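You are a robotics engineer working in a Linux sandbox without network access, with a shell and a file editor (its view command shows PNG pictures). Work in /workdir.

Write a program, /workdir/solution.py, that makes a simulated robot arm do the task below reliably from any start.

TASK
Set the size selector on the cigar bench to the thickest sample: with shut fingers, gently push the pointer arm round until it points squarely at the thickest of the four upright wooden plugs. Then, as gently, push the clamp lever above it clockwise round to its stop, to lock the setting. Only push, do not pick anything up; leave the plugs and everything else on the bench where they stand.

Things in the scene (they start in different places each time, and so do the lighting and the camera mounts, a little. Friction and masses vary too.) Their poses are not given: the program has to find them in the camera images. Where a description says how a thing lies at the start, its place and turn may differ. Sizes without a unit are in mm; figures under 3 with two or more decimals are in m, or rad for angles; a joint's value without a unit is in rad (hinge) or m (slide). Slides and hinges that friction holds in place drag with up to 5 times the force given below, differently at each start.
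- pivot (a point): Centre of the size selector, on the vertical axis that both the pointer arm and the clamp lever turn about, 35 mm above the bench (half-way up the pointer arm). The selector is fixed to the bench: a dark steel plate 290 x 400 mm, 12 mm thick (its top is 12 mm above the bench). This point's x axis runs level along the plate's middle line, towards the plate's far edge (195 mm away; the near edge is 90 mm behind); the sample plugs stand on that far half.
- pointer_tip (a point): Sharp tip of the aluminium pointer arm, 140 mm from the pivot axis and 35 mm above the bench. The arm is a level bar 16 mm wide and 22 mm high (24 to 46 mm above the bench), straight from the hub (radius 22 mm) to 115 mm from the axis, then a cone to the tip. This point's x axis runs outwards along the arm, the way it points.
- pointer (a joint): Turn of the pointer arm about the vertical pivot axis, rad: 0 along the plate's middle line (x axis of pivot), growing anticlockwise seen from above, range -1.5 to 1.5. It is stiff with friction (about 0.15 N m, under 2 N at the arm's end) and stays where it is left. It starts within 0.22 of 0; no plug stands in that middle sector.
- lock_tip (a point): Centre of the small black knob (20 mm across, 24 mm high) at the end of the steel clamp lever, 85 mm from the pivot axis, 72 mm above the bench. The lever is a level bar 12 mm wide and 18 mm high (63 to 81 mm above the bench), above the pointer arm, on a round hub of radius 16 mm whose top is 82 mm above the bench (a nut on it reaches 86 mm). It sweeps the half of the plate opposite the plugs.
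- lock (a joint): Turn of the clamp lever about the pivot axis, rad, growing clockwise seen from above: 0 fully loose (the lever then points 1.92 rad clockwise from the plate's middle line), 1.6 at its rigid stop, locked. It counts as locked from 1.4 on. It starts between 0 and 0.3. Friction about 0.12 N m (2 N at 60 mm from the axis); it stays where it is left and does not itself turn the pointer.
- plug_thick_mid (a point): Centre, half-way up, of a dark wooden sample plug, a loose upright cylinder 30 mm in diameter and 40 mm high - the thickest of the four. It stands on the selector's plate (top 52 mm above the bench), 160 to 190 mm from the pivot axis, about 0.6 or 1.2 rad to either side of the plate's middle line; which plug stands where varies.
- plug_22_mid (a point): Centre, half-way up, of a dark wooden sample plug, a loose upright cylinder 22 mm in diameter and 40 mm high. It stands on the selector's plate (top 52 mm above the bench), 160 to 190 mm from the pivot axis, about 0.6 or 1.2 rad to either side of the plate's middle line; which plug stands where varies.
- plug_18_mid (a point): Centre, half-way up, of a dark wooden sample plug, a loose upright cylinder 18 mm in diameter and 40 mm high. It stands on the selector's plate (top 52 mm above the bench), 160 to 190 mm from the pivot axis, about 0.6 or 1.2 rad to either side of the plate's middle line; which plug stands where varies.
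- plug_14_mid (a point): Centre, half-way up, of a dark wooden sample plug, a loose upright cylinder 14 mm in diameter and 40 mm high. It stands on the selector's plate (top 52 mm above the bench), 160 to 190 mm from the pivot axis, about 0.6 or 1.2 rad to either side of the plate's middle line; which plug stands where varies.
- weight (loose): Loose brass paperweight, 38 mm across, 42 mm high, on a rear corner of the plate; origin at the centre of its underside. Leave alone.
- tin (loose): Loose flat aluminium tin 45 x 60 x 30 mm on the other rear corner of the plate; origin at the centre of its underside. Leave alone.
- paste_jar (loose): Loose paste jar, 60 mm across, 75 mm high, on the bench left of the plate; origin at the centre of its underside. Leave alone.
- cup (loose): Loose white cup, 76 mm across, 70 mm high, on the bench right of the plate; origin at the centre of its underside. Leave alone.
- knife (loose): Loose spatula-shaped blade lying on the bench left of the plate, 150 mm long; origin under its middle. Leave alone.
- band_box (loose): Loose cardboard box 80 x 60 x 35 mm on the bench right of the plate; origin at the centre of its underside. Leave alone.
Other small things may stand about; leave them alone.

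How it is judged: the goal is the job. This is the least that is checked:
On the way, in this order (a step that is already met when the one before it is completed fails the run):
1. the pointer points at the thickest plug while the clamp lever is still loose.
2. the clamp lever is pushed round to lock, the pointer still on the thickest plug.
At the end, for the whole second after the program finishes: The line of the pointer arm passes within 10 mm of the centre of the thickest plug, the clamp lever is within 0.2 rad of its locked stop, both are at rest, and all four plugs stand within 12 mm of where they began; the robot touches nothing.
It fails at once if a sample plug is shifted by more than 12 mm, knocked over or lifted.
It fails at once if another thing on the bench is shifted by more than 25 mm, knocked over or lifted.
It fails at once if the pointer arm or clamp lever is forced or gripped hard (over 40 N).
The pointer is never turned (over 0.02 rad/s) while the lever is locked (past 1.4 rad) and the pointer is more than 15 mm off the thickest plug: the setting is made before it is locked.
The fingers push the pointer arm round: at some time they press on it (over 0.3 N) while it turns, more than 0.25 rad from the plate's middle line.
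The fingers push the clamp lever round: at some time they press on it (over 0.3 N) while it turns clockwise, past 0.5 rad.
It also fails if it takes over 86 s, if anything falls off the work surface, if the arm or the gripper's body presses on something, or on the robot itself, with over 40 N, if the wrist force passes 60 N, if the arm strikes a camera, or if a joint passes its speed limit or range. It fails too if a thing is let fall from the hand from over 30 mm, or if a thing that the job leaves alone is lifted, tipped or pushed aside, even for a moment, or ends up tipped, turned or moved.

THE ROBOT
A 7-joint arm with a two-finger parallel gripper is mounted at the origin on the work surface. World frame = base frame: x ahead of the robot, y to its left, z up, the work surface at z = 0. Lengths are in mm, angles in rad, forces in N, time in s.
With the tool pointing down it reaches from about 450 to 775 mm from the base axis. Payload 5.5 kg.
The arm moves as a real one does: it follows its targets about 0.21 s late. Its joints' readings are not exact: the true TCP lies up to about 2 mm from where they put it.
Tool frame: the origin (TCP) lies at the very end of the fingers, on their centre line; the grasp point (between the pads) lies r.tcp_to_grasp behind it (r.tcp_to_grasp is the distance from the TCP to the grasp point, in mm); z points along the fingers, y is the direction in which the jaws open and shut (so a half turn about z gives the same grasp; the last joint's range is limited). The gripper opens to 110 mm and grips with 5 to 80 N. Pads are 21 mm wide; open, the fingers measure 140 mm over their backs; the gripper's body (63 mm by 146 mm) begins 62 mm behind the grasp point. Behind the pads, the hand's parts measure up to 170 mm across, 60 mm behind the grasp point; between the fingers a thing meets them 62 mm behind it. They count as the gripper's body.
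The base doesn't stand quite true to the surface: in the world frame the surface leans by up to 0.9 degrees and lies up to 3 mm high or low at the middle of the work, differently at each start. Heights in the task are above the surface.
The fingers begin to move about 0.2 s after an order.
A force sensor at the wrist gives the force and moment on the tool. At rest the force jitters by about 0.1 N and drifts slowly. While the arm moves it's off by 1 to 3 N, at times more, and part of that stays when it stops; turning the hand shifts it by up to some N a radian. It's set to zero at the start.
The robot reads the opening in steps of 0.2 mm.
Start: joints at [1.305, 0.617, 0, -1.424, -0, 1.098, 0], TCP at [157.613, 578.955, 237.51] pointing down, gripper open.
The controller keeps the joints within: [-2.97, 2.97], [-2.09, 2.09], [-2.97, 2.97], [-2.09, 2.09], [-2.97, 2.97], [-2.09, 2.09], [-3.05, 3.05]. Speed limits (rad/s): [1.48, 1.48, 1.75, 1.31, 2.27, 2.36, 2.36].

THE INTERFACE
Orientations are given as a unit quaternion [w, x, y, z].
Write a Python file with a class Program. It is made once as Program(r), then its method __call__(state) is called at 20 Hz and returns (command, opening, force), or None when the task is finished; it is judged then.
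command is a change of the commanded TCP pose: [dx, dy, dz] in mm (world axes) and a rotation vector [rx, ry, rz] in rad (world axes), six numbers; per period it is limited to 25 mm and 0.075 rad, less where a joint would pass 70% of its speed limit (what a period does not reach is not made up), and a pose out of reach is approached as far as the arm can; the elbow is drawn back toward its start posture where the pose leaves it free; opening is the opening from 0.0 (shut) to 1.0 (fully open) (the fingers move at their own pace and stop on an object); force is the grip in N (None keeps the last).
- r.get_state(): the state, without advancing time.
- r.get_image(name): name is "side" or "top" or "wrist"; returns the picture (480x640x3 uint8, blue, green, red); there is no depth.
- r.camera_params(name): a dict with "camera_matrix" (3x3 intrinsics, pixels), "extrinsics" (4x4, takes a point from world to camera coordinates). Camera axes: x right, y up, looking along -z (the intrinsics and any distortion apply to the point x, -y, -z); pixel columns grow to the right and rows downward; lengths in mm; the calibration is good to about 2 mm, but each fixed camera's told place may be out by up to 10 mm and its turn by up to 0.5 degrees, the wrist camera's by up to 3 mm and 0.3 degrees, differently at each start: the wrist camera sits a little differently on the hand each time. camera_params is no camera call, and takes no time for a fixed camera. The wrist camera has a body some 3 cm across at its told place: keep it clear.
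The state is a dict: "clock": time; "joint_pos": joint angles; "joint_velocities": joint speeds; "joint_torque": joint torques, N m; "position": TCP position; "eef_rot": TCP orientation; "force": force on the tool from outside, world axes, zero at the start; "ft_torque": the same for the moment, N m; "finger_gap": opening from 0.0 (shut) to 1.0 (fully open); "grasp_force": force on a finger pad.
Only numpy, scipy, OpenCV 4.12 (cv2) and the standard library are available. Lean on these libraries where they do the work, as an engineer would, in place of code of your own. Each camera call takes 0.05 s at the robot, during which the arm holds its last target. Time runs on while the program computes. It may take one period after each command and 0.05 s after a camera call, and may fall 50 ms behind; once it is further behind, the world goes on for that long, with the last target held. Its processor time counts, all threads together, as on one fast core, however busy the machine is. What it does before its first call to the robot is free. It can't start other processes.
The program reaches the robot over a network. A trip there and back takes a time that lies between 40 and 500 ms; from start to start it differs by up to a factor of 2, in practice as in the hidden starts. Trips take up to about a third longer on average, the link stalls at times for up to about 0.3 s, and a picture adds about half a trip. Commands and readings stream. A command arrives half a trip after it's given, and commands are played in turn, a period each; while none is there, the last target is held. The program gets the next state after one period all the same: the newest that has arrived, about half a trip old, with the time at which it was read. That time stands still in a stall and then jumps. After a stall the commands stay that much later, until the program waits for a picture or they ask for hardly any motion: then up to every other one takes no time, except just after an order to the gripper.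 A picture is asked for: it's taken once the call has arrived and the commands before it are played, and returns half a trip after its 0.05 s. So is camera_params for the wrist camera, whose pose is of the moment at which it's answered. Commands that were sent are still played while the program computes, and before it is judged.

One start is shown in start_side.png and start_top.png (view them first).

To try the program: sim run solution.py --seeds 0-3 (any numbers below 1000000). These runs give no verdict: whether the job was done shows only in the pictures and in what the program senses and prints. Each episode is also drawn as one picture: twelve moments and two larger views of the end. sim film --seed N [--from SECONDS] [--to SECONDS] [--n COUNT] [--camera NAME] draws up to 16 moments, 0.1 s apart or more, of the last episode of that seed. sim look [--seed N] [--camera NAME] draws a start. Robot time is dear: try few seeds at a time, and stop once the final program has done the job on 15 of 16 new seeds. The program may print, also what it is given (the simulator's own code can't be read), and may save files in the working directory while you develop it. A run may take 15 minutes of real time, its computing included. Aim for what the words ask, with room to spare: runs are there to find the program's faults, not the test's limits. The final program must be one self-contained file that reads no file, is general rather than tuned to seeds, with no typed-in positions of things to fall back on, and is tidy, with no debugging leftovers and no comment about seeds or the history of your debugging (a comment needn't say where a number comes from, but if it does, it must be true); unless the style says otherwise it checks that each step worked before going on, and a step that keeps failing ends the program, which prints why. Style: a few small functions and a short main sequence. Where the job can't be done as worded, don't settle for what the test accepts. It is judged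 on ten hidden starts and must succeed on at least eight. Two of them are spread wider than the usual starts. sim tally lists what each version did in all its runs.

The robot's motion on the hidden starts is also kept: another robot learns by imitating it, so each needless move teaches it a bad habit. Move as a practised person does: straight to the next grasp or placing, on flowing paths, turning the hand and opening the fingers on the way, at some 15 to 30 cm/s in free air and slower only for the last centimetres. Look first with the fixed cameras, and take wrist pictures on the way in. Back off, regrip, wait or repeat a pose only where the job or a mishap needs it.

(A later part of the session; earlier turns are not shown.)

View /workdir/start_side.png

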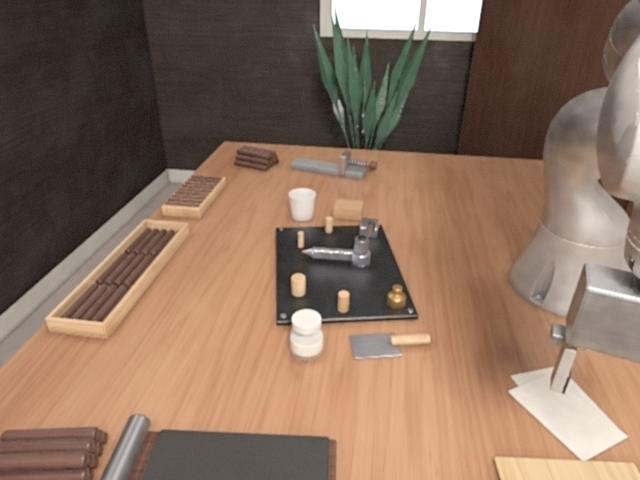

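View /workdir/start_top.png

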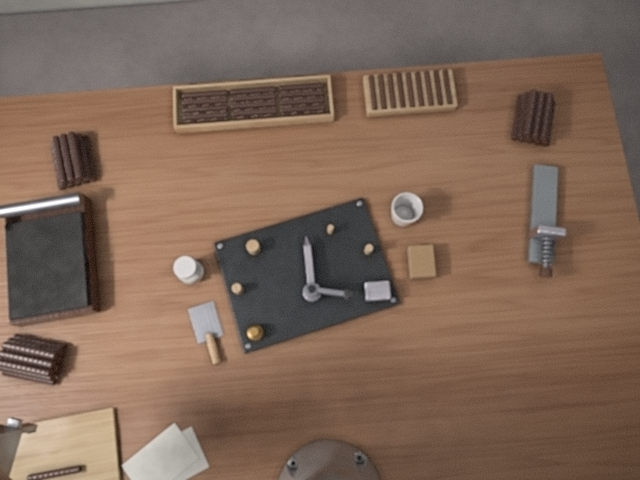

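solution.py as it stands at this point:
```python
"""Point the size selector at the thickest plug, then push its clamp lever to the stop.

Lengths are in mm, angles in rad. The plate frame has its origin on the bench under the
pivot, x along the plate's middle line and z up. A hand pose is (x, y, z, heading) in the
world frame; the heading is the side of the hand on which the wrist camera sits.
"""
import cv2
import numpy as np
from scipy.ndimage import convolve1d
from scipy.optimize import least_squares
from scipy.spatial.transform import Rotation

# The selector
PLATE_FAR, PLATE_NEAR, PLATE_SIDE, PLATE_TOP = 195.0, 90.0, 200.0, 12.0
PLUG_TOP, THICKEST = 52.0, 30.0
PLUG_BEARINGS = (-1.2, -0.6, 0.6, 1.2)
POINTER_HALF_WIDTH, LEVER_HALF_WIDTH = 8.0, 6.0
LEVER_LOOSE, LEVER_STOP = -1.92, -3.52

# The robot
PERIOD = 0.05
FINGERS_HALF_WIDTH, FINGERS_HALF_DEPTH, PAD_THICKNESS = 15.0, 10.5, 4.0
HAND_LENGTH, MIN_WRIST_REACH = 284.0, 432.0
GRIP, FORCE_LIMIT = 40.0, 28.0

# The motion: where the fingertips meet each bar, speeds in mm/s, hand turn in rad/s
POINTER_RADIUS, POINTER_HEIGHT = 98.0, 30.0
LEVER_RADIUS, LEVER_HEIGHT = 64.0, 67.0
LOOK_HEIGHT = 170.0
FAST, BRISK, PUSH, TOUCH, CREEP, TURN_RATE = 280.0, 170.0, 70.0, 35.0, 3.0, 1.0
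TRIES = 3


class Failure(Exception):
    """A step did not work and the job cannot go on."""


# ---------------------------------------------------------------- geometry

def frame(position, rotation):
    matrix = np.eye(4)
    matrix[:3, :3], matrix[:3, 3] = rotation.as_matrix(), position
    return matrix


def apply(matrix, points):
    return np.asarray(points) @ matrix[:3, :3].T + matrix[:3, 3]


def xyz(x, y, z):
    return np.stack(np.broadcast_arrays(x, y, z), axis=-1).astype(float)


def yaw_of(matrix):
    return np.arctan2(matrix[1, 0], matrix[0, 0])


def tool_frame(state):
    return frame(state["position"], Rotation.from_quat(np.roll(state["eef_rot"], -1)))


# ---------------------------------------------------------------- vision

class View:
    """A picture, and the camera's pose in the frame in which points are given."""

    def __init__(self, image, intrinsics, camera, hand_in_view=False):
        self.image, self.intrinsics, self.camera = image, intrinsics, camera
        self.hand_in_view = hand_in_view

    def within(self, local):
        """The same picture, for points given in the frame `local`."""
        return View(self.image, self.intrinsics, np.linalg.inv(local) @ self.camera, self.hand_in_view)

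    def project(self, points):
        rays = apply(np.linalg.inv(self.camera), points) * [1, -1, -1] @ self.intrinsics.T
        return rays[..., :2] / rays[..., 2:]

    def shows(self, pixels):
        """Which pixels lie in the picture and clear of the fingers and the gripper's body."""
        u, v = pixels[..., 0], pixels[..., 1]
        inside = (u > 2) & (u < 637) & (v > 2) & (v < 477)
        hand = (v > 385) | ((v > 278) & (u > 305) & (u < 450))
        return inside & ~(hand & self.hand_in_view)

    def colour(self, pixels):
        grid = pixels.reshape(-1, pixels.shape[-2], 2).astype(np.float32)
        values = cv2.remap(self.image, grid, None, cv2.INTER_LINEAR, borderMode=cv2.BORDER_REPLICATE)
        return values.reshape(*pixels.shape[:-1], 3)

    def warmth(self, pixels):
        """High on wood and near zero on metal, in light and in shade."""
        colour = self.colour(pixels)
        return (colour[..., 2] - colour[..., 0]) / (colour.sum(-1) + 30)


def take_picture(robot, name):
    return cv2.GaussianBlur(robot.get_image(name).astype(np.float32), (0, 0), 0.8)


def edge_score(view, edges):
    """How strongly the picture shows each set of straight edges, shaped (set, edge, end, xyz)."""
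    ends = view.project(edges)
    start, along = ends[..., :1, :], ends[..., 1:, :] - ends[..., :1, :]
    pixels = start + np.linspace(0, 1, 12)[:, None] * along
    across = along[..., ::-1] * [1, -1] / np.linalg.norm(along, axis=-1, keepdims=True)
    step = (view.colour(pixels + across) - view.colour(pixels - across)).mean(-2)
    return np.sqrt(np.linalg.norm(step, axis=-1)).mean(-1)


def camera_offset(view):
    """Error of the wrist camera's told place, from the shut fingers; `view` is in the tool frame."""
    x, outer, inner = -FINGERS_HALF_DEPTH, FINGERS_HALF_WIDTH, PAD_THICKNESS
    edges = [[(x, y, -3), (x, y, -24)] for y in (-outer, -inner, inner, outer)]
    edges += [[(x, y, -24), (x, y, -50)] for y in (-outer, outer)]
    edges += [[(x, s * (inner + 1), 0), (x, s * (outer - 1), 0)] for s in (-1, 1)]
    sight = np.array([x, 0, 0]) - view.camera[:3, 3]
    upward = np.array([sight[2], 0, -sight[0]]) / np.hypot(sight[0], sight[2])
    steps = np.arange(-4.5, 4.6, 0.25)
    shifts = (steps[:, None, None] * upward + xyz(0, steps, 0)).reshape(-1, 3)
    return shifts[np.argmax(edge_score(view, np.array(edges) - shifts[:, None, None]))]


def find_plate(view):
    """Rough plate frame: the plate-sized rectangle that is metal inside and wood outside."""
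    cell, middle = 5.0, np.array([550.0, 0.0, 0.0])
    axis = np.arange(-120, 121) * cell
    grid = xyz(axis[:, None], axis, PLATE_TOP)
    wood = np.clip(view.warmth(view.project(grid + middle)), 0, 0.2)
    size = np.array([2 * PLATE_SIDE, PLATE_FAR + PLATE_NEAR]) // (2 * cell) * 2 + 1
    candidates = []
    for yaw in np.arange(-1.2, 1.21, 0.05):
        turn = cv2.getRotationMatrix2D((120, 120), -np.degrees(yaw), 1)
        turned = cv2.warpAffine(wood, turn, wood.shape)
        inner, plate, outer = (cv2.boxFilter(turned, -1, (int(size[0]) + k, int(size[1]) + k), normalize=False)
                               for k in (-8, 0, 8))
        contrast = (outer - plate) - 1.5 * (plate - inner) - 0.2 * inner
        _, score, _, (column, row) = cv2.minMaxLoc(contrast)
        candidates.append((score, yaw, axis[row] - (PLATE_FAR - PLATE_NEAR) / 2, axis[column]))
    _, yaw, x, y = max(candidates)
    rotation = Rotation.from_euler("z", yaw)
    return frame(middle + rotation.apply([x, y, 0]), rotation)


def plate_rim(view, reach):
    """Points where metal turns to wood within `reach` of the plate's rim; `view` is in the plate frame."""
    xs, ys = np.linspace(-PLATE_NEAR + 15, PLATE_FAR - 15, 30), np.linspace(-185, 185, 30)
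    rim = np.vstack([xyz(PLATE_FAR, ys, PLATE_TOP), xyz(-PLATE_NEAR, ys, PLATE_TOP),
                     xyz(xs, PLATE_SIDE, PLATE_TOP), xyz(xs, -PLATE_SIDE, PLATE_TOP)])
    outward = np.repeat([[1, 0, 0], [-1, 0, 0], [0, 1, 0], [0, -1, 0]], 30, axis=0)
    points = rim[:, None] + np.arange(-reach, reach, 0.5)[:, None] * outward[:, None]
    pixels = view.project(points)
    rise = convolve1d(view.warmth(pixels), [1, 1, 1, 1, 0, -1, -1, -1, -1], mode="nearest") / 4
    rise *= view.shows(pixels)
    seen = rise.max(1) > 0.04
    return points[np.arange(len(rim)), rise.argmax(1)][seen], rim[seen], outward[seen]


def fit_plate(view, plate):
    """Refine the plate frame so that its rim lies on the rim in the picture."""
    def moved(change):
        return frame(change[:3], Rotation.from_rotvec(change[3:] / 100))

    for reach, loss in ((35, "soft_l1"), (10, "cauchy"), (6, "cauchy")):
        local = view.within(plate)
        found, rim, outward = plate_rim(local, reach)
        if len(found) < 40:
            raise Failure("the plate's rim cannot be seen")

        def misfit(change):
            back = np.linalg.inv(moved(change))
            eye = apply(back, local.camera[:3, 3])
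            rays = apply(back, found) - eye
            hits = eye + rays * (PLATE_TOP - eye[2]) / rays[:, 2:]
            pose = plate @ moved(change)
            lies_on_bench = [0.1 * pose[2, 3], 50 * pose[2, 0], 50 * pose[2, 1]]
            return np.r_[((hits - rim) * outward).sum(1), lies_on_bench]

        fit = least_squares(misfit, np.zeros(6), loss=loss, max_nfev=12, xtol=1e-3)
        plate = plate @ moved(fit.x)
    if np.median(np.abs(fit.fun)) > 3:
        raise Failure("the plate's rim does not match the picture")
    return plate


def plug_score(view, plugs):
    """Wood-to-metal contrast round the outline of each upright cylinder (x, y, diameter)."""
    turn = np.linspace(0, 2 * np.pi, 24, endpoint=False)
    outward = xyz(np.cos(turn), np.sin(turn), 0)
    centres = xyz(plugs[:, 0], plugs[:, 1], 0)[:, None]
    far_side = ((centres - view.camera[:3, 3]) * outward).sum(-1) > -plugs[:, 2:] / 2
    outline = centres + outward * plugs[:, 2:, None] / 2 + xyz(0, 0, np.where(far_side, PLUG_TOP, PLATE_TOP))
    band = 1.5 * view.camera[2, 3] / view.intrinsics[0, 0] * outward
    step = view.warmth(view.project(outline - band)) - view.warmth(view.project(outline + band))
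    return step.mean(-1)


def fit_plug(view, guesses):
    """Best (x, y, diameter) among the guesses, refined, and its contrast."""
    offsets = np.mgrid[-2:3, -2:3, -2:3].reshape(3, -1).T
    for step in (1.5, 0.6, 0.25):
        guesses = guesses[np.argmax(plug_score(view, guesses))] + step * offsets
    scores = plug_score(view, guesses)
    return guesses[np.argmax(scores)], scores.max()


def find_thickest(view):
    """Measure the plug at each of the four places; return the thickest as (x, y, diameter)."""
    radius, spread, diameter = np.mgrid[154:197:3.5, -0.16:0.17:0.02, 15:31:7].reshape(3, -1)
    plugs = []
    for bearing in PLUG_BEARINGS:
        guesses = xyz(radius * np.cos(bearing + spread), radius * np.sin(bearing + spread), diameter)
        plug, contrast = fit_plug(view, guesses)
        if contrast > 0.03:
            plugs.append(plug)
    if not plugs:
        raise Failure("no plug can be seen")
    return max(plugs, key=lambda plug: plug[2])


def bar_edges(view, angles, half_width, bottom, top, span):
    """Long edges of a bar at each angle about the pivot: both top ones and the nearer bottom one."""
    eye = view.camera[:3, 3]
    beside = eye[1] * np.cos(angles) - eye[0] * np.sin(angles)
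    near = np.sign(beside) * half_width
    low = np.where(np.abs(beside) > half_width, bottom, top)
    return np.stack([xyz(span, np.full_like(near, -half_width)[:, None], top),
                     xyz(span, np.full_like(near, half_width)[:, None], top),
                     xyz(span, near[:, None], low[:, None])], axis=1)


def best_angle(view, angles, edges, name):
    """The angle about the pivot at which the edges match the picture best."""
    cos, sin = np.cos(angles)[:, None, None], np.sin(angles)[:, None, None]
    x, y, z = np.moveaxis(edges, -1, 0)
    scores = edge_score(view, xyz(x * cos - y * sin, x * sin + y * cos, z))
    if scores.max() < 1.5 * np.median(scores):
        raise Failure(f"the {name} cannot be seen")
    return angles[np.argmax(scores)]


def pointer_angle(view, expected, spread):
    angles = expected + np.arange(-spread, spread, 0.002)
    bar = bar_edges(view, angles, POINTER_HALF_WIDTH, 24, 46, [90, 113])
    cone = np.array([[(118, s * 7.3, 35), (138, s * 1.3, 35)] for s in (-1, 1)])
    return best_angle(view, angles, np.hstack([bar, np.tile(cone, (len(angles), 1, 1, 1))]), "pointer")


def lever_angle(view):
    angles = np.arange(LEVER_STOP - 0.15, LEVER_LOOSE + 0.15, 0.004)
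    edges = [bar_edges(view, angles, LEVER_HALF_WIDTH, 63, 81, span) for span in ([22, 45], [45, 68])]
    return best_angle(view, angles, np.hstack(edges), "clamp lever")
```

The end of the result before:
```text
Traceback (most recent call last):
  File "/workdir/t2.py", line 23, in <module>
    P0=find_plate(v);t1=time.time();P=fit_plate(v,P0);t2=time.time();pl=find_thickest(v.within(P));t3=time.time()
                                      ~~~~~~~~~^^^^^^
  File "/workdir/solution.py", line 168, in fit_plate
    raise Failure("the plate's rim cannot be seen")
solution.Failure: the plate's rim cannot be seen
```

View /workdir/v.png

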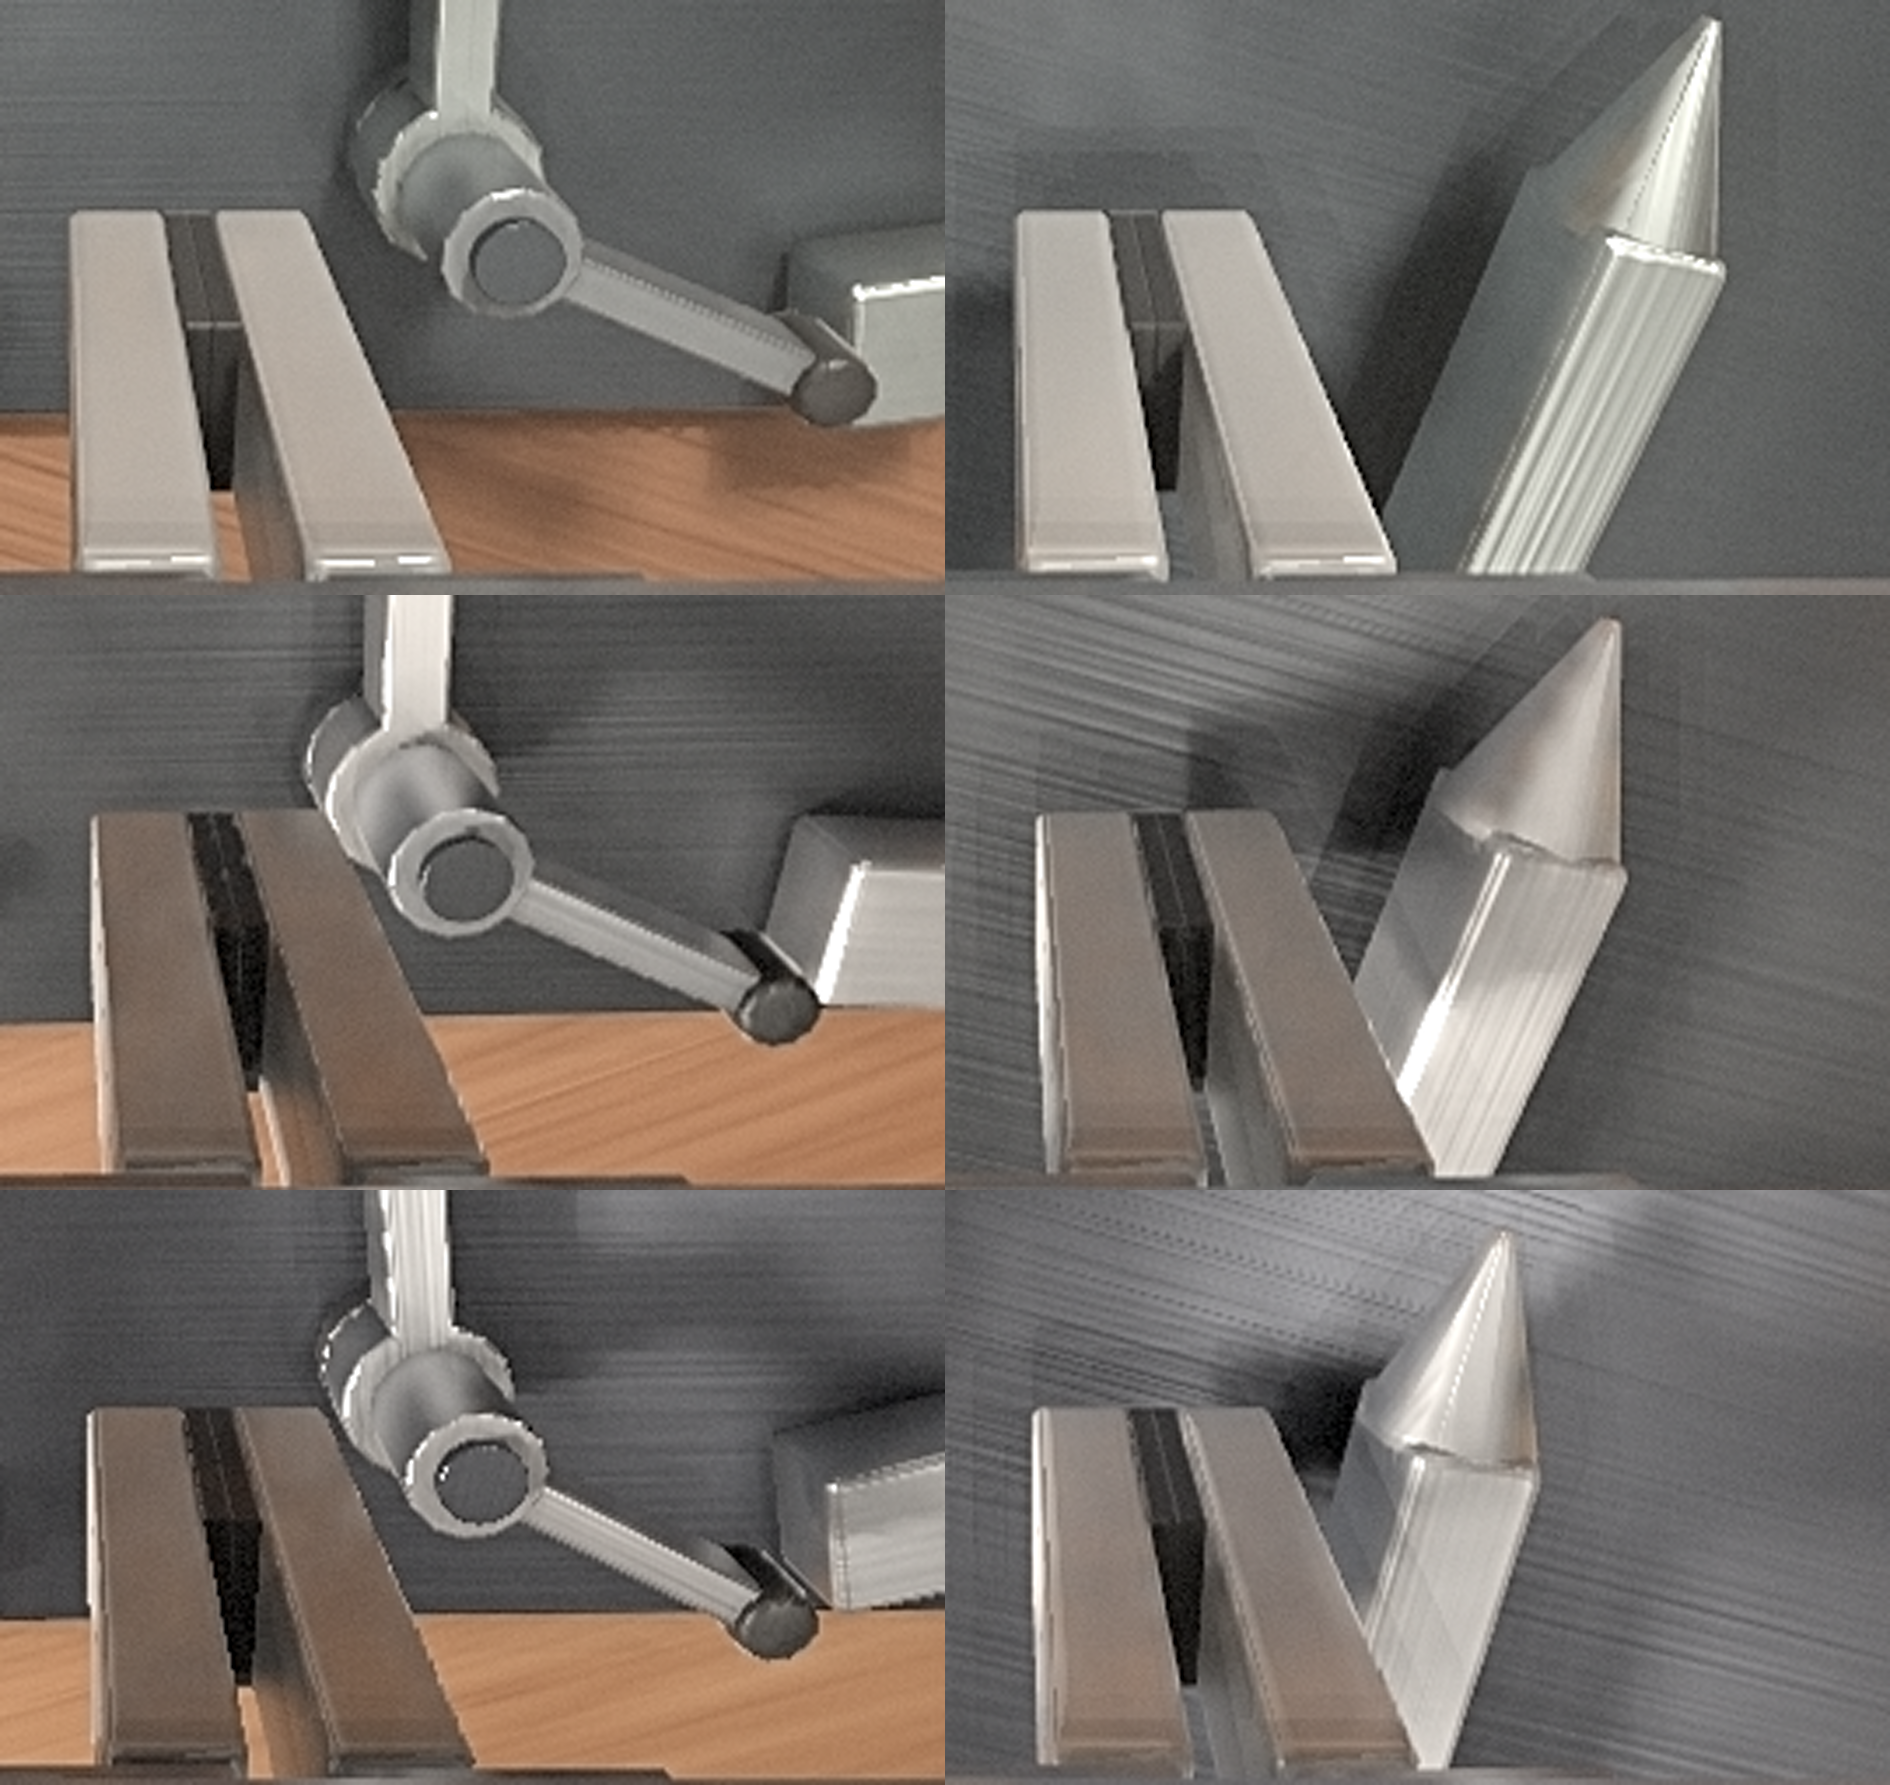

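```bash
cd /workdir; python3 - <<'E'
s=open('solution.py').read()
s=s.replace("np.arange(-reach, reach, 0.5)[:, None]","np.arange(-reach, reach, view.pixel_size / 2)[:, None]")
s=s.replace("        self.hand_in_view = hand_in_view\n","        self.hand_in_view = hand_in_view\n        self.pixel_size = camera[2, 3] / intrinsics[0, 0]\n")
s=s.replace("1.5 * view.camera[2, 3] / view.intrinsics[0, 0] * outward","1.5 * view.pixel_size * outward")
s=s.replace('((35, "soft_l1"), (10, "cauchy"), (6, "cauchy"))','((35, "soft_l1"), (12, "cauchy"))')
open('solution.py','w').write(s)
E
python3 t2.py
```

```text
[462.   175.46   0.     0.     0.    20.05] [462.41 177.37 -11.32  -3.36  -3.3   20.31] [  60.94 -167.86   33.7 ] [0.04 0.02 0.02]
[ 488.05 -152.95    0.      0.      0.    -22.92] [ 491.98 -157.7   -15.73   -0.76   -2.82  -22.86] [ 151.   -101.54   33.7 ] [0.04 0.01 0.02]
[480.59 -63.55   0.     0.     0.     2.86] [482.68 -64.4   -2.01  -1.55   0.84   3.58] [ 139.66 -101.32   33.7 ] [0.04 0.01 0.02]
[536.23 171.15   0.     0.     0.   -11.46] [537.72 170.23 -19.92   1.11  -2.63 -10.61] [ 141.52 -105.41   31.75] [0.04 0.01 0.02]
[ 506.5  -111.87    0.      0.      0.    -20.05] [ 509.53 -114.02  -17.07   -0.8    -0.91  -19.03] [ 140.21 -108.24   33.7 ] [0.04 0.01 0.02]
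[543.03  61.1    0.     0.     0.   -20.05] [546.9   61.39 -22.67  -0.51   0.91 -19.62] [  66.32 -169.69   33.7 ] [0.05 0.02 0.03]
[ 532.04 -153.98    0.      0.      0.     -5.73] [ 534.58 -155.3   -21.21    0.36   -1.77   -5.4 ] [141.08 102.    33.7 ] [0.04 0.02 0.02]
[475.63  79.06   0.     0.     0.    14.32] [474.65  79.82  -4.57  -0.03   2.26  13.02] [143.44  91.59  33.7 ] [0.04 0.01 0.02]
[534.84  13.28   0.     0.     0.   -11.46] [541.03  14.77 -16.7   -0.3   -2.46 -12.47] [146.3   95.55  33.7 ] [0.04 0.01 0.02]
[513.18  18.04   0.     0.     0.    11.46] [513.99  15.44 -15.93   1.24  -0.85  12.77] [  66.61 -161.36   33.7 ] [0.04 0.01 0.02]
[ 479.06 -119.37    0.      0.      0.    -17.19] [ 483.79 -120.59  -18.89    0.26   -0.91  -16.13] [ 151.32 -104.18   33.7 ] [0.04 0.01 0.02]
[519.4  -47.38   0.     0.     0.   -20.05] [523.65 -46.38 -16.33  -0.96   0.32 -21.64] [146.03  98.85  33.7 ] [0.04 0.01 0.02]
top [462.41 177.37 -11.32  -3.36  -3.3   20.31]
[-1.38  0.47  0.47  0.47  0.47  0.47  0.47  0.    0.47  0.    0.    0.    0.    0.   -0.46  0.    0.    0.47 -0.46  1.39  0.    0.47  0.   -0.46
 -0.46 -0.46 -0.46  0.  ]
[4.16 4.16 3.24 1.85 0.  ]
[ 0.    0.    0.    0.    0.    0.    0.    0.    0.    0.    0.    0.    0.    0.    0.47  0.    0.    0.    0.    0.    0.   -0.46  0.    0.
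  0.    0.   -0.46  0.   -0.46 -0.46]
[-0.46 -0.46 -0.46  0.    0.    0.    0.    0.    0.    3.7   0.   -0.46]
[-0.45 -2.5   0.22] [471.96 162.86  -0.5    2.02   0.66  20.89] [144.68 103.11  23.85] 0.0700000000000004
[-0.45 -2.5   0.22] [471.96 162.86  -0.5    2.02   0.66  20.89] [144.38 102.81  24.1 ] 0.06400000000000039
[-0.45 -2.5   0.22] [471.96 162.86  -0.5    2.02   0.66  20.89] [144.43 102.33  23.1 ] 0.046000000000000374
top [ 491.98 -157.7   -15.73   -0.76   -2.82  -22.86]
[ 0.04  0.04  0.04  0.04  0.04  0.04  0.04  0.04  0.51  0.04  0.04  0.04  0.04  0.04  0.04  0.04  0.04  0.51  0.04  0.04  0.04  0.51  0.04  0.04
  0.04 -0.42  0.04  0.51  0.51]
[3.76 3.76 2.83 1.9  3.76 0.04 0.04 0.04 0.04 0.04 0.04 0.04]
[-0.89 -0.89 -0.89 -0.89 -0.89 -0.42 -0.42 -0.42 -0.42  0.04  0.04  0.04  0.04  0.04  0.04  0.04  0.04  0.04  0.04  0.04  0.04  0.51  0.04  0.04
  0.04  0.04  0.04  0.04  0.04  0.51]
[ 2.83  3.3   3.76  2.83  0.04 -3.21 -3.21 -2.28  0.04 -1.35 -2.28 -1.82 -0.89 -2.28 -0.42 -0.42  0.04]
[-0.9  -0.25  0.45] [ 491.07 -154.71    1.14    1.2     1.58  -22.06] [ 143.18 -100.66   32.6 ] 0.04400000000000037
[-1.34 -0.25  0.67] [ 491.07 -154.71    1.14    1.2     1.58  -22.06] [ 142.47 -102.41   32.6 ] 0.036000000000000365
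[-0.9  -0.25  0.45] [ 491.07 -154.71    1.14    1.2     1.58  -22.06] [ 49.33 166.75  17.1 ] 0.01800000000000035
top [ 509.53 -114.02  -17.07   -0.8    -0.91  -19.03]
[ 0.08  0.08  0.08  0.08  0.08  0.08  0.08  0.08  0.08  0.08  0.08  0.08  0.08  0.08  0.08  0.55  0.55  0.55  0.55  0.08  0.08  0.08  0.08  0.08
  0.08  0.08  0.08 -0.38]
[ 0.55  0.55  1.02  2.89  0.55  1.02  0.55  0.55  0.08 -0.38  1.49  0.08  0.08]
[-1.32  0.08 -0.38 -1.79 -1.32 -0.85 -0.85 -0.38 -0.38 -0.38  0.08  0.08  0.08  0.08  0.08  0.08  0.08  0.08  0.08  0.08 -0.38  0.08  0.08  0.08
  0.08  0.08  1.02  0.55  0.08 -0.38]
[ 3.36  1.49 -0.38 -2.72 -3.66 -2.72 -2.72 -2.26 -1.79 -1.79 -1.79 -1.79 -0.38 -1.79  1.49 -0.38  1.02 -0.38]
[-1.12 -0.5   0.56] [ 502.28 -114.46   -2.89    0.97    0.61  -18.73] [ 132.98 -103.79   32.35] 0.15600000000000047
[-1.34 -0.75  0.67] [ 502.28 -114.46   -2.89    0.97    0.61  -18.73] [ 132.72 -104.5    32.  ] 0.15400000000000047
[-1.12 -0.5   0.56] [ 502.28 -114.46   -2.89    0.97    0.61  -18.73] [140.88  93.82  24.1 ] 0.14600000000000046
```

View /workdir/v.png

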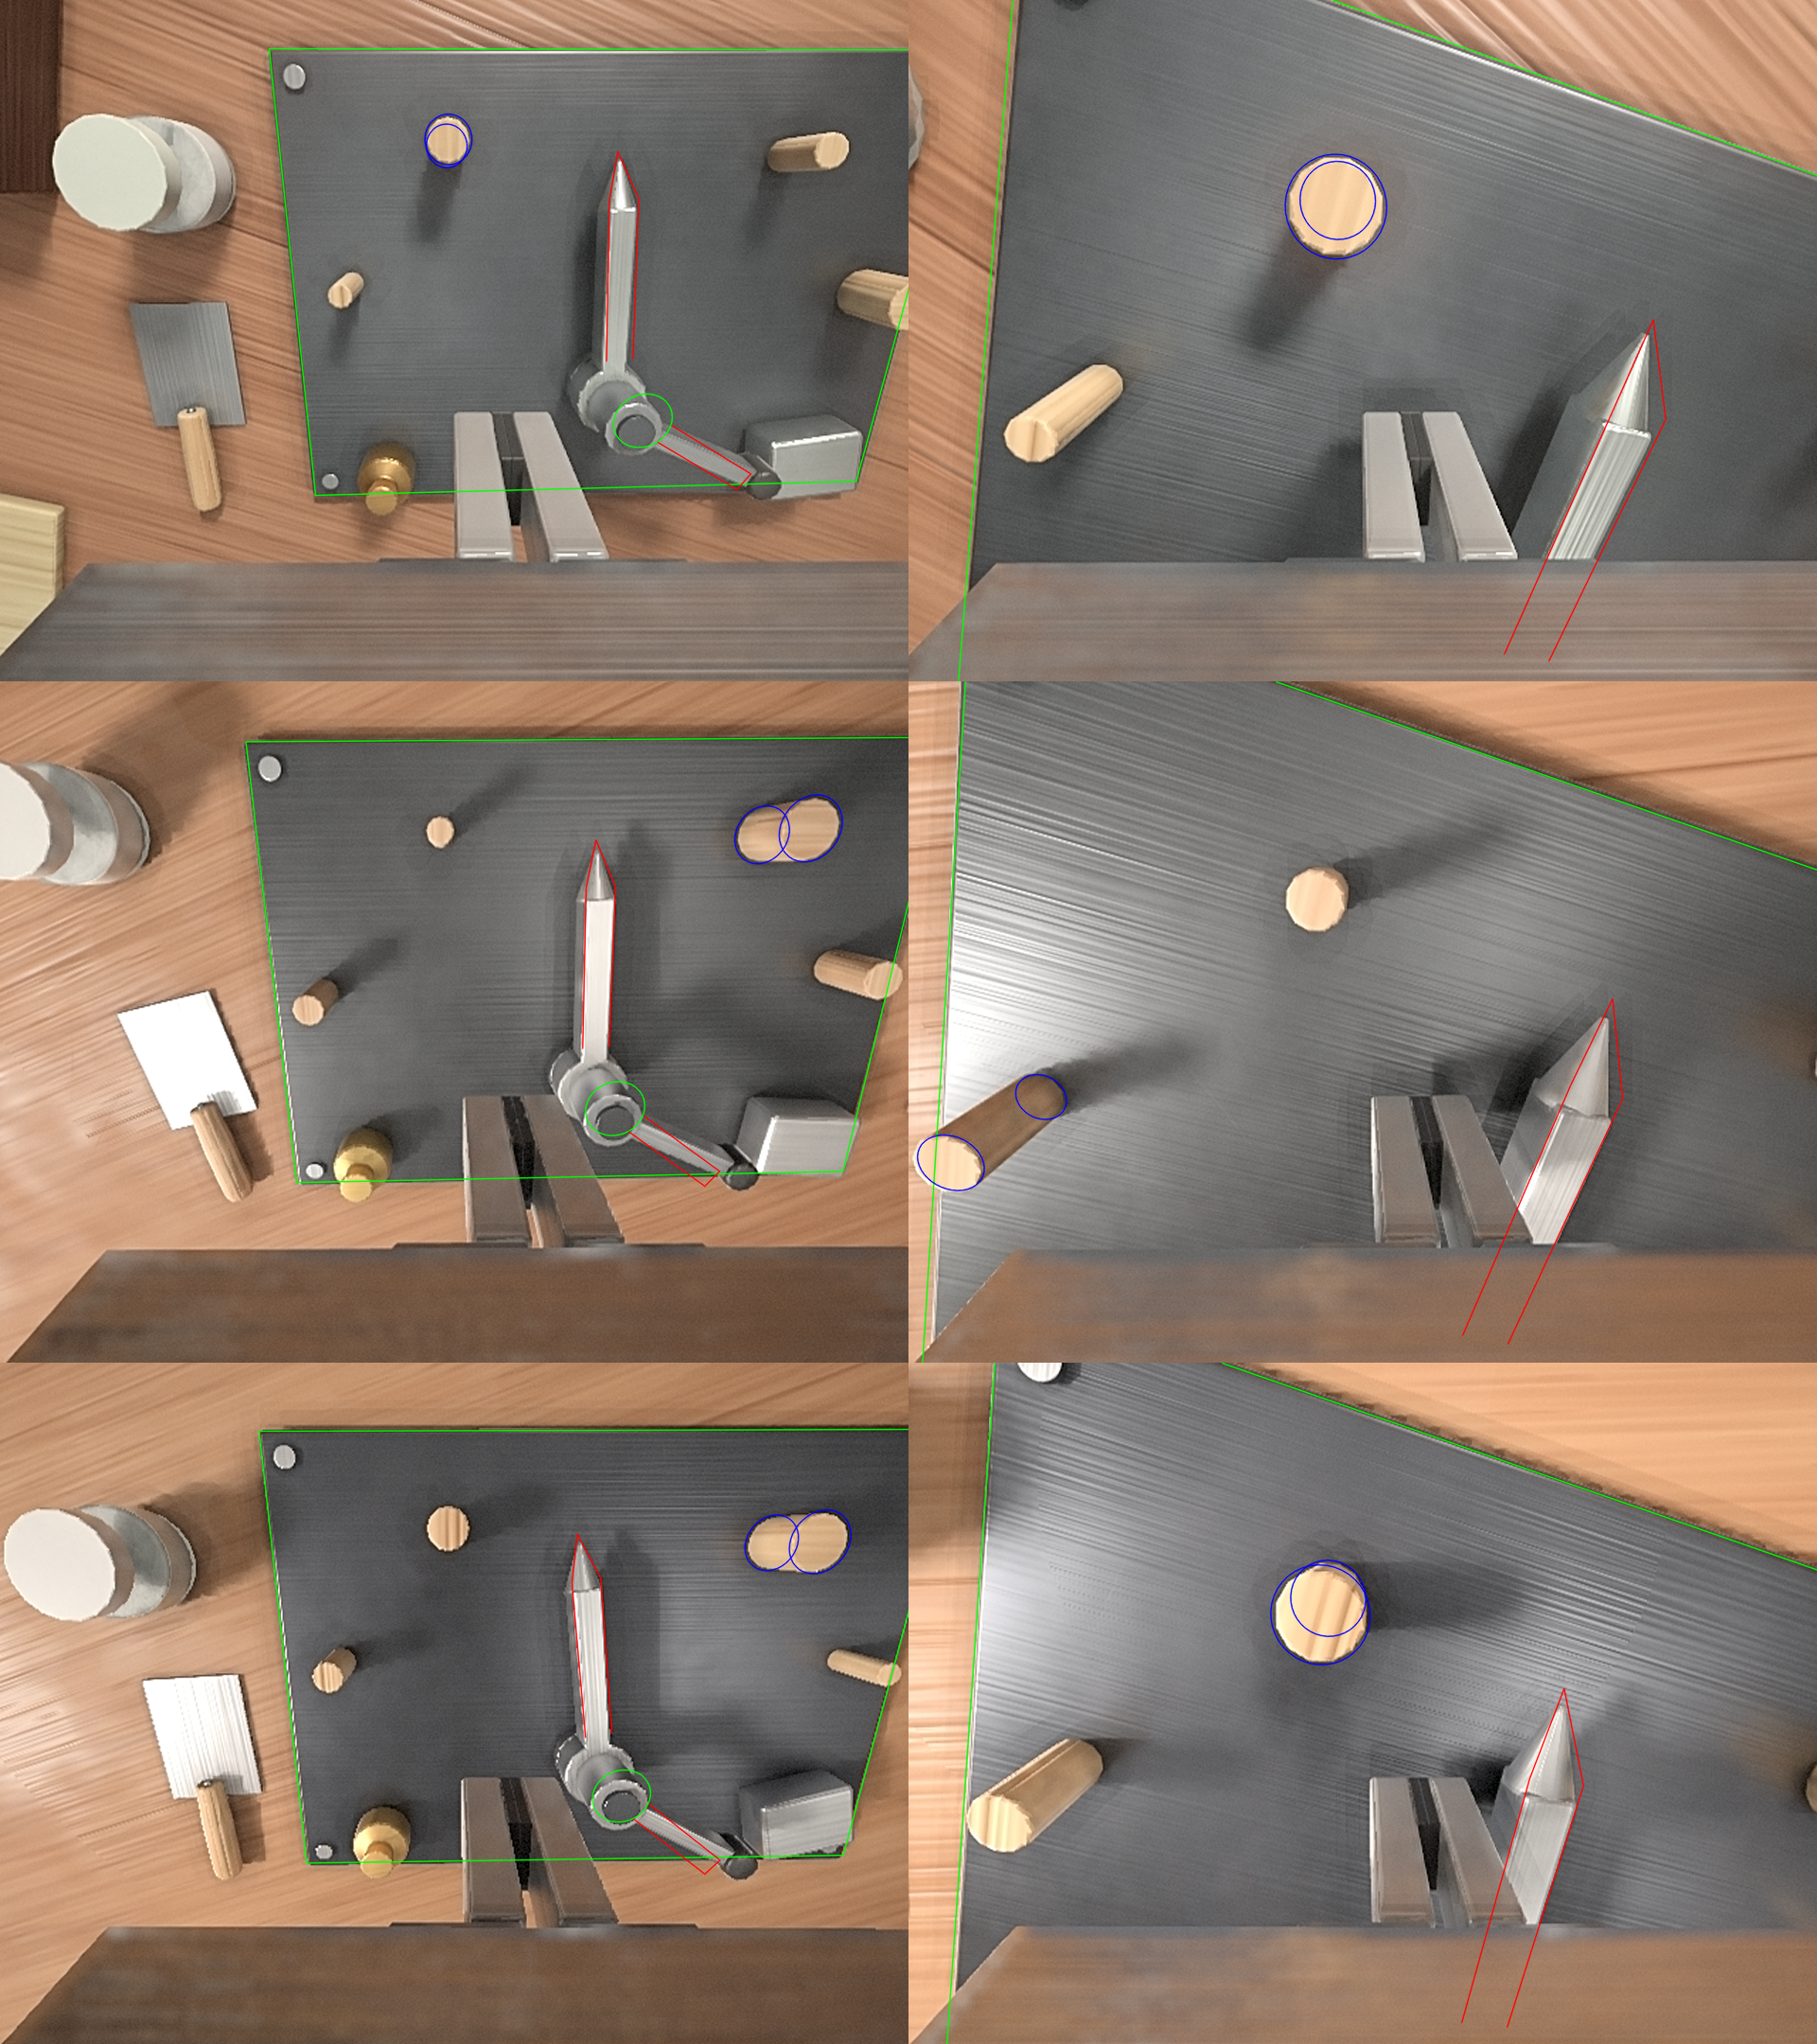

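```bash
cd /workdir; sed -i 's/PLATE_TOP = 195.0, 90.0/PLATE_TOP = 200.0, 90.0/; s/(colour.sum(-1) + 30)/(colour.sum(-1) + 200)/; s/np.clip(view.warmth(view.project(grid + middle)), 0, 0.2)/np.clip(view.warmth(view.project(grid + middle)), 0, 0.12)/; s/rise.max(1) > 0.04/rise.max(1) > 0.025/; s/contrast > 0.03/contrast > 0.02/' solution.py
cat >> solution.py <<'E'


# ---------------------------------------------------------------- motion

def hand_rotation(pose):
    """Fingers down at the pose's heading, leaning where the wrist would come too near the base."""
    x, y, _, heading = pose
    reach = np.hypot(x, y)
    lean = np.arcsin(max(0.0, MIN_WRIST_REACH - reach) / HAND_LENGTH)
    return Rotation.from_rotvec(np.array([-y, x, 0]) * lean / reach) * Rotation.from_euler("yz", [np.pi, heading])


def arc(plate, angle, radius, height, heading, speed):
    """Waypoints (x, y, z, heading, speed) round the pivot; each argument is a value or a (from, to) pair."""
    count = 2 + int(np.ptp(angle) / 0.04) if np.ndim(angle) else 1
    angle, radius, height, heading = (np.linspace(*np.broadcast_to(value, 2), count)
                                      for value in (angle, radius, height, heading))
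    points = apply(plate, xyz(radius * np.cos(angle), radius * np.sin(angle), height))
    return np.column_stack([points, heading + yaw_of(plate), np.full(count, speed)])


def trajectory(start, waypoints, blend):
    """One pose a period through the waypoints, with ramps and corners blended over `blend` seconds."""
    poses = np.vstack([start, waypoints[:, :4]])
    steps = np.diff(poses, axis=0)
    durations = np.maximum(np.linalg.norm(steps[:, :3], axis=1) / waypoints[:, 4], np.abs(steps[:, 3]) / TURN_RATE)
    times = np.r_[0, np.cumsum(durations)]
    ticks = np.arange(-blend / 2, times[-1] + blend / 2 + PERIOD, PERIOD)
    sampled = np.column_stack([np.interp(ticks, times, column) for column in poses.T])
    window = np.hanning(2 * round(blend / 2 / PERIOD) + 1)
    return convolve1d(sampled, window / window.sum(), axis=0, mode="nearest")


class Arm:
    """The arm with its wrist camera. Methods that take robot time are generators of commands."""

    def __init__(self, robot):
        self.robot = robot
        camera = robot.camera_params("wrist")
        tool = tool_frame(robot.get_state())
        self.intrinsics = camera["camera_matrix"]
        self.mount = np.linalg.inv(camera["extrinsics"] @ tool)
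        self.pose = np.r_[tool[:3, 3], np.arctan2(-tool[1, 0], -tool[0, 0])]
        self.rotation = Rotation.from_matrix(tool[:3, :3])

    def force(self):
        return np.asarray(self.robot.get_state()["force"])

    def step_to(self, pose):
        rotation = hand_rotation(pose)
        command = np.r_[pose[:3] - self.pose[:3], (rotation * self.rotation.inv()).as_rotvec()]
        self.pose, self.rotation = pose, rotation
        return command, 0.0, GRIP

    def follow(self, *legs, blend=0.5, guarded=True):
        for pose in trajectory(self.pose, np.vstack(legs), blend):
            if guarded and np.linalg.norm(self.force()) > FORCE_LIMIT:
                raise Failure("the fingers met too much resistance")
            yield self.step_to(pose)

    def look(self):
        """Let the arm catch up with its target, then take a wrist picture."""
        for _ in range(5):
            yield self.step_to(self.pose)
        image = take_picture(self.robot, "wrist")
        return View(image, self.intrinsics, tool_frame(self.robot.get_state()) @ self.mount, hand_in_view=True)

    def calibrate(self, view):
        """Correct the camera's place on the hand by the fingers in `view`; return the corrected view."""
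        tool = view.camera @ np.linalg.inv(self.mount)
        self.mount[:3, 3] += camera_offset(view.within(tool))
        return View(view.image, view.intrinsics, tool @ self.mount, hand_in_view=True)


# ---------------------------------------------------------------- the job

POINTER_LAG = np.arcsin((POINTER_HALF_WIDTH + FINGERS_HALF_WIDTH) / POINTER_RADIUS)
LEVER_LAG = np.arcsin((LEVER_HALF_WIDTH + FINGERS_HALF_WIDTH) / LEVER_RADIUS)


def bearing_of(plug):
    return np.arctan2(plug[1], plug[0])


def survey(robot):
    """Plate frame and thickest plug, from the top camera."""
    camera = robot.camera_params("top")
    view = View(take_picture(robot, "top"), camera["camera_matrix"], np.linalg.inv(camera["extrinsics"]))
    plate = fit_plate(view, find_plate(view))
    return plate, find_thickest(view.within(plate))


def approach(arm, plate, plug):
    """Fly in above the pointer, shutting the fingers, and measure plate, plug and pointer from there."""
    goal = arc(plate, -0.2 * np.sign(bearing_of(plug)), 75, LOOK_HEIGHT - plate[2, 3], 0, FAST)[0]
    path = np.linspace(np.r_[arm.pose, FAST], goal, 30)
    path[:, :2] *= np.maximum(1, (MIN_WRIST_REACH + 20) / np.hypot(*path[:, :2].T))[:, None]
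    yield from arm.follow(path, blend=0.7)
    view = yield from arm.look()
    if arm.robot.get_state()["finger_gap"] > 0.03:
        raise Failure("the fingers did not shut")
    view = arm.calibrate(view)
    plate = fit_plate(view, plate)
    plug = find_thickest(view.within(plate))
    if abs(plug[2] - THICKEST) > 4:
        raise Failure(f"the thickest plug in sight measures {plug[2]:.0f} mm")
    return plate, plug, pointer_angle(view.within(plate), 0, 0.45)


def push_pointer(arm, plate, start, goal, sense):
    """From above, come down behind the pointer and push it round from `start` to `goal`."""
    behind, lag = start - sense * 0.13, sense * POINTER_LAG
    yield from arm.follow(
        arc(plate, behind - lag, POINTER_RADIUS, 65, start, BRISK),
        arc(plate, behind - lag, POINTER_RADIUS, POINTER_HEIGHT, start, 100),
        arc(plate, (behind - lag, start - lag), POINTER_RADIUS, POINTER_HEIGHT, start, TOUCH),
        arc(plate, (start - lag, goal - lag), POINTER_RADIUS, POINTER_HEIGHT, (start, goal), PUSH))


def set_pointer(arm, plate, plug, pointer):
    """Turn the pointer onto the plug; return the angle about the pivot at which the fingers end."""
    goal = bearing_of(plug)
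    sense = np.sign(goal - pointer)
    yield from push_pointer(arm, plate, pointer, goal, sense)
    for _ in range(TRIES):
        view = (yield from arm.look()).within(plate)
        plug, _ = fit_plug(view, plug[None])
        error = bearing_of(plug) - pointer_angle(view, goal, 0.2)
        miss = abs(error) * np.hypot(*plug[:2])
        fingers = goal - sense * POINTER_LAG
        if miss < 3.5:
            print(f"pointer set, {miss:.1f} mm off the centre of the thickest plug")
            return fingers
        if error * sense > 0:
            yield from arm.follow(arc(plate, fingers + error, POINTER_RADIUS, POINTER_HEIGHT, goal + error, TOUCH))
        else:
            yield from arm.follow(arc(plate, fingers - sense * 0.05, POINTER_RADIUS, 70, goal, 100))
            sense = -sense
            yield from push_pointer(arm, plate, goal, goal + error, sense)
        goal += error
    raise Failure("the pointer keeps missing the thickest plug")


def creep_to_stop(arm, plate, start, end, heading):
    """Push on slowly from `start` to `end`, or until the force rises above the lever's friction."""
    ahead = plate[:3, :3] @ [np.sin(LEVER_STOP), -np.cos(LEVER_STOP), 0]
    for angle in np.arange(start, end, -CREEP * PERIOD / LEVER_RADIUS):
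        if -arm.force() @ ahead > 16:
            return
        yield arm.step_to(arc(plate, angle, LEVER_RADIUS, LEVER_HEIGHT, heading, CREEP)[0, :4])


def lock_lever(arm, plate, fingers):
    """Lift off the pointer, swing round over it to the lever and push the lever to its stop."""
    clear = fingers - np.sign(fingers) * 0.06
    meet, stop = LEVER_LOOSE + LEVER_LAG + 0.15, LEVER_STOP + LEVER_LAG
    first, last = arm.pose[3] - yaw_of(plate), LEVER_STOP + np.pi
    middle = np.interp(meet, [stop, clear], [last, first])
    yield from arm.follow(
        arc(plate, clear, POINTER_RADIUS, LEVER_HEIGHT, first, 120),
        arc(plate, (clear, meet), (POINTER_RADIUS, LEVER_RADIUS), LEVER_HEIGHT, (first, middle), BRISK),
        arc(plate, (meet, stop + 0.06), LEVER_RADIUS, LEVER_HEIGHT, (middle, last), PUSH))
    yield from creep_to_stop(arm, plate, stop + 0.06, stop - 0.06, last)
    yield from arm.follow(arc(plate, stop + 0.12, LEVER_RADIUS, LEVER_HEIGHT + 5, last, TOUCH),
                          arc(plate, stop + 0.2, LEVER_RADIUS, 130, last, BRISK))
    view = (yield from arm.look()).within(plate)
    print("lever short of stop", lever_angle(view) - LEVER_STOP)


def job(robot):
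    arm = Arm(robot)
    try:
        plate, plug = survey(robot)
        plate, plug, pointer = yield from approach(arm, plate, plug)
        fingers = yield from set_pointer(arm, plate, plug, pointer)
        yield from lock_lever(arm, plate, fingers)
    except Failure as failure:
        print("stopped:", failure)


class Program:
    def __init__(self, r):
        self.commands = job(r)

    def __call__(self, state):
        return next(self.commands, None)
E
cat > tail.py <<'E'

# ---- development logging
import pickle, time
_L={'views':[],'log':[],'calls':[]}
_look=Arm.look; _step=Arm.step_to; _tp=take_picture
def take_picture(robot,name):
    im=robot.get_image(name); _L['raw']=im
    if name=='top': _L['top']=im; _L['top_p']=robot.camera_params('top')
    return cv2.GaussianBlur(im.astype(np.float32),(0,0),0.8)
def look(self):
    v=yield from _look(self)
    _L['views'].append((_L['raw'],v.intrinsics,v.camera.copy(),self.robot.get_state(),self.pose.copy(),len(_L['log']))); return v
def step(self,pose):
    _L['log'].append((self.robot.get_state(),pose.copy())); return _step(self,pose)
Arm.look=look; Arm.step_to=step
def _wrap(n):
    f=globals()[n]
    def g(*a,**k):
        r=f(*a,**k); _L['calls'].append((n,r)); return r
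    globals()[n]=g
for _n in ['fit_plate','find_thickest','pointer_angle','lever_angle','camera_offset']: _wrap(_n)
_P=Program
class Program(_P):
    def __call__(self,state):
        c=super().__call__(state)
        if c is None:
            n='data/r_%d.pkl'%time.time_ns(); print(n); pickle.dump(_L,open(n,'wb'))
        return c
E
cat solution.py tail.py > dev.py; sim run dev.py --seeds 0-2
```

```text
seed 0: ran (13.05 s, 0.12 s of it while the program computed)
  peaks (forces smoothed over 0.04 s; joint_speed as a share of its limit): {'wrist_N': 35.51, 'joint_speed': 0.43}
  printed:
    pointer set, 2.2 mm off the centre of the thickest plug
    stopped: the fingers met too much resistance
    data/r_1799213383805675709.pkl
seed 1: ran (5.23 s, 0.16 s of it while the program computed)
  peaks (forces smoothed over 0.04 s; joint_speed as a share of its limit): {'wrist_N': 1.56, 'joint_speed': 0.31}
  printed:
    stopped: the thickest plug in sight measures 23 mm
    data/r_1799213375028874879.pkl
seed 2: ran (15.53 s, 0.16 s of it while the program computed)
  peaks (forces smoothed over 0.04 s; joint_speed as a share of its limit): {'wrist_N': 35.22, 'joint_speed': 0.41}
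  printed:
    pointer set, 0.1 mm off the centre of the thickest plug
    stopped: the fingers met too much resistance
    data/r_1799213385760552923.pkl
seed 0 drawn, picture: /workdir/pics/film_18_0.png
seed 1 drawn, picture: /workdir/pics/film_18_1.png
seed 2 drawn, picture: /workdir/pics/film_18_2.png
3 run
```

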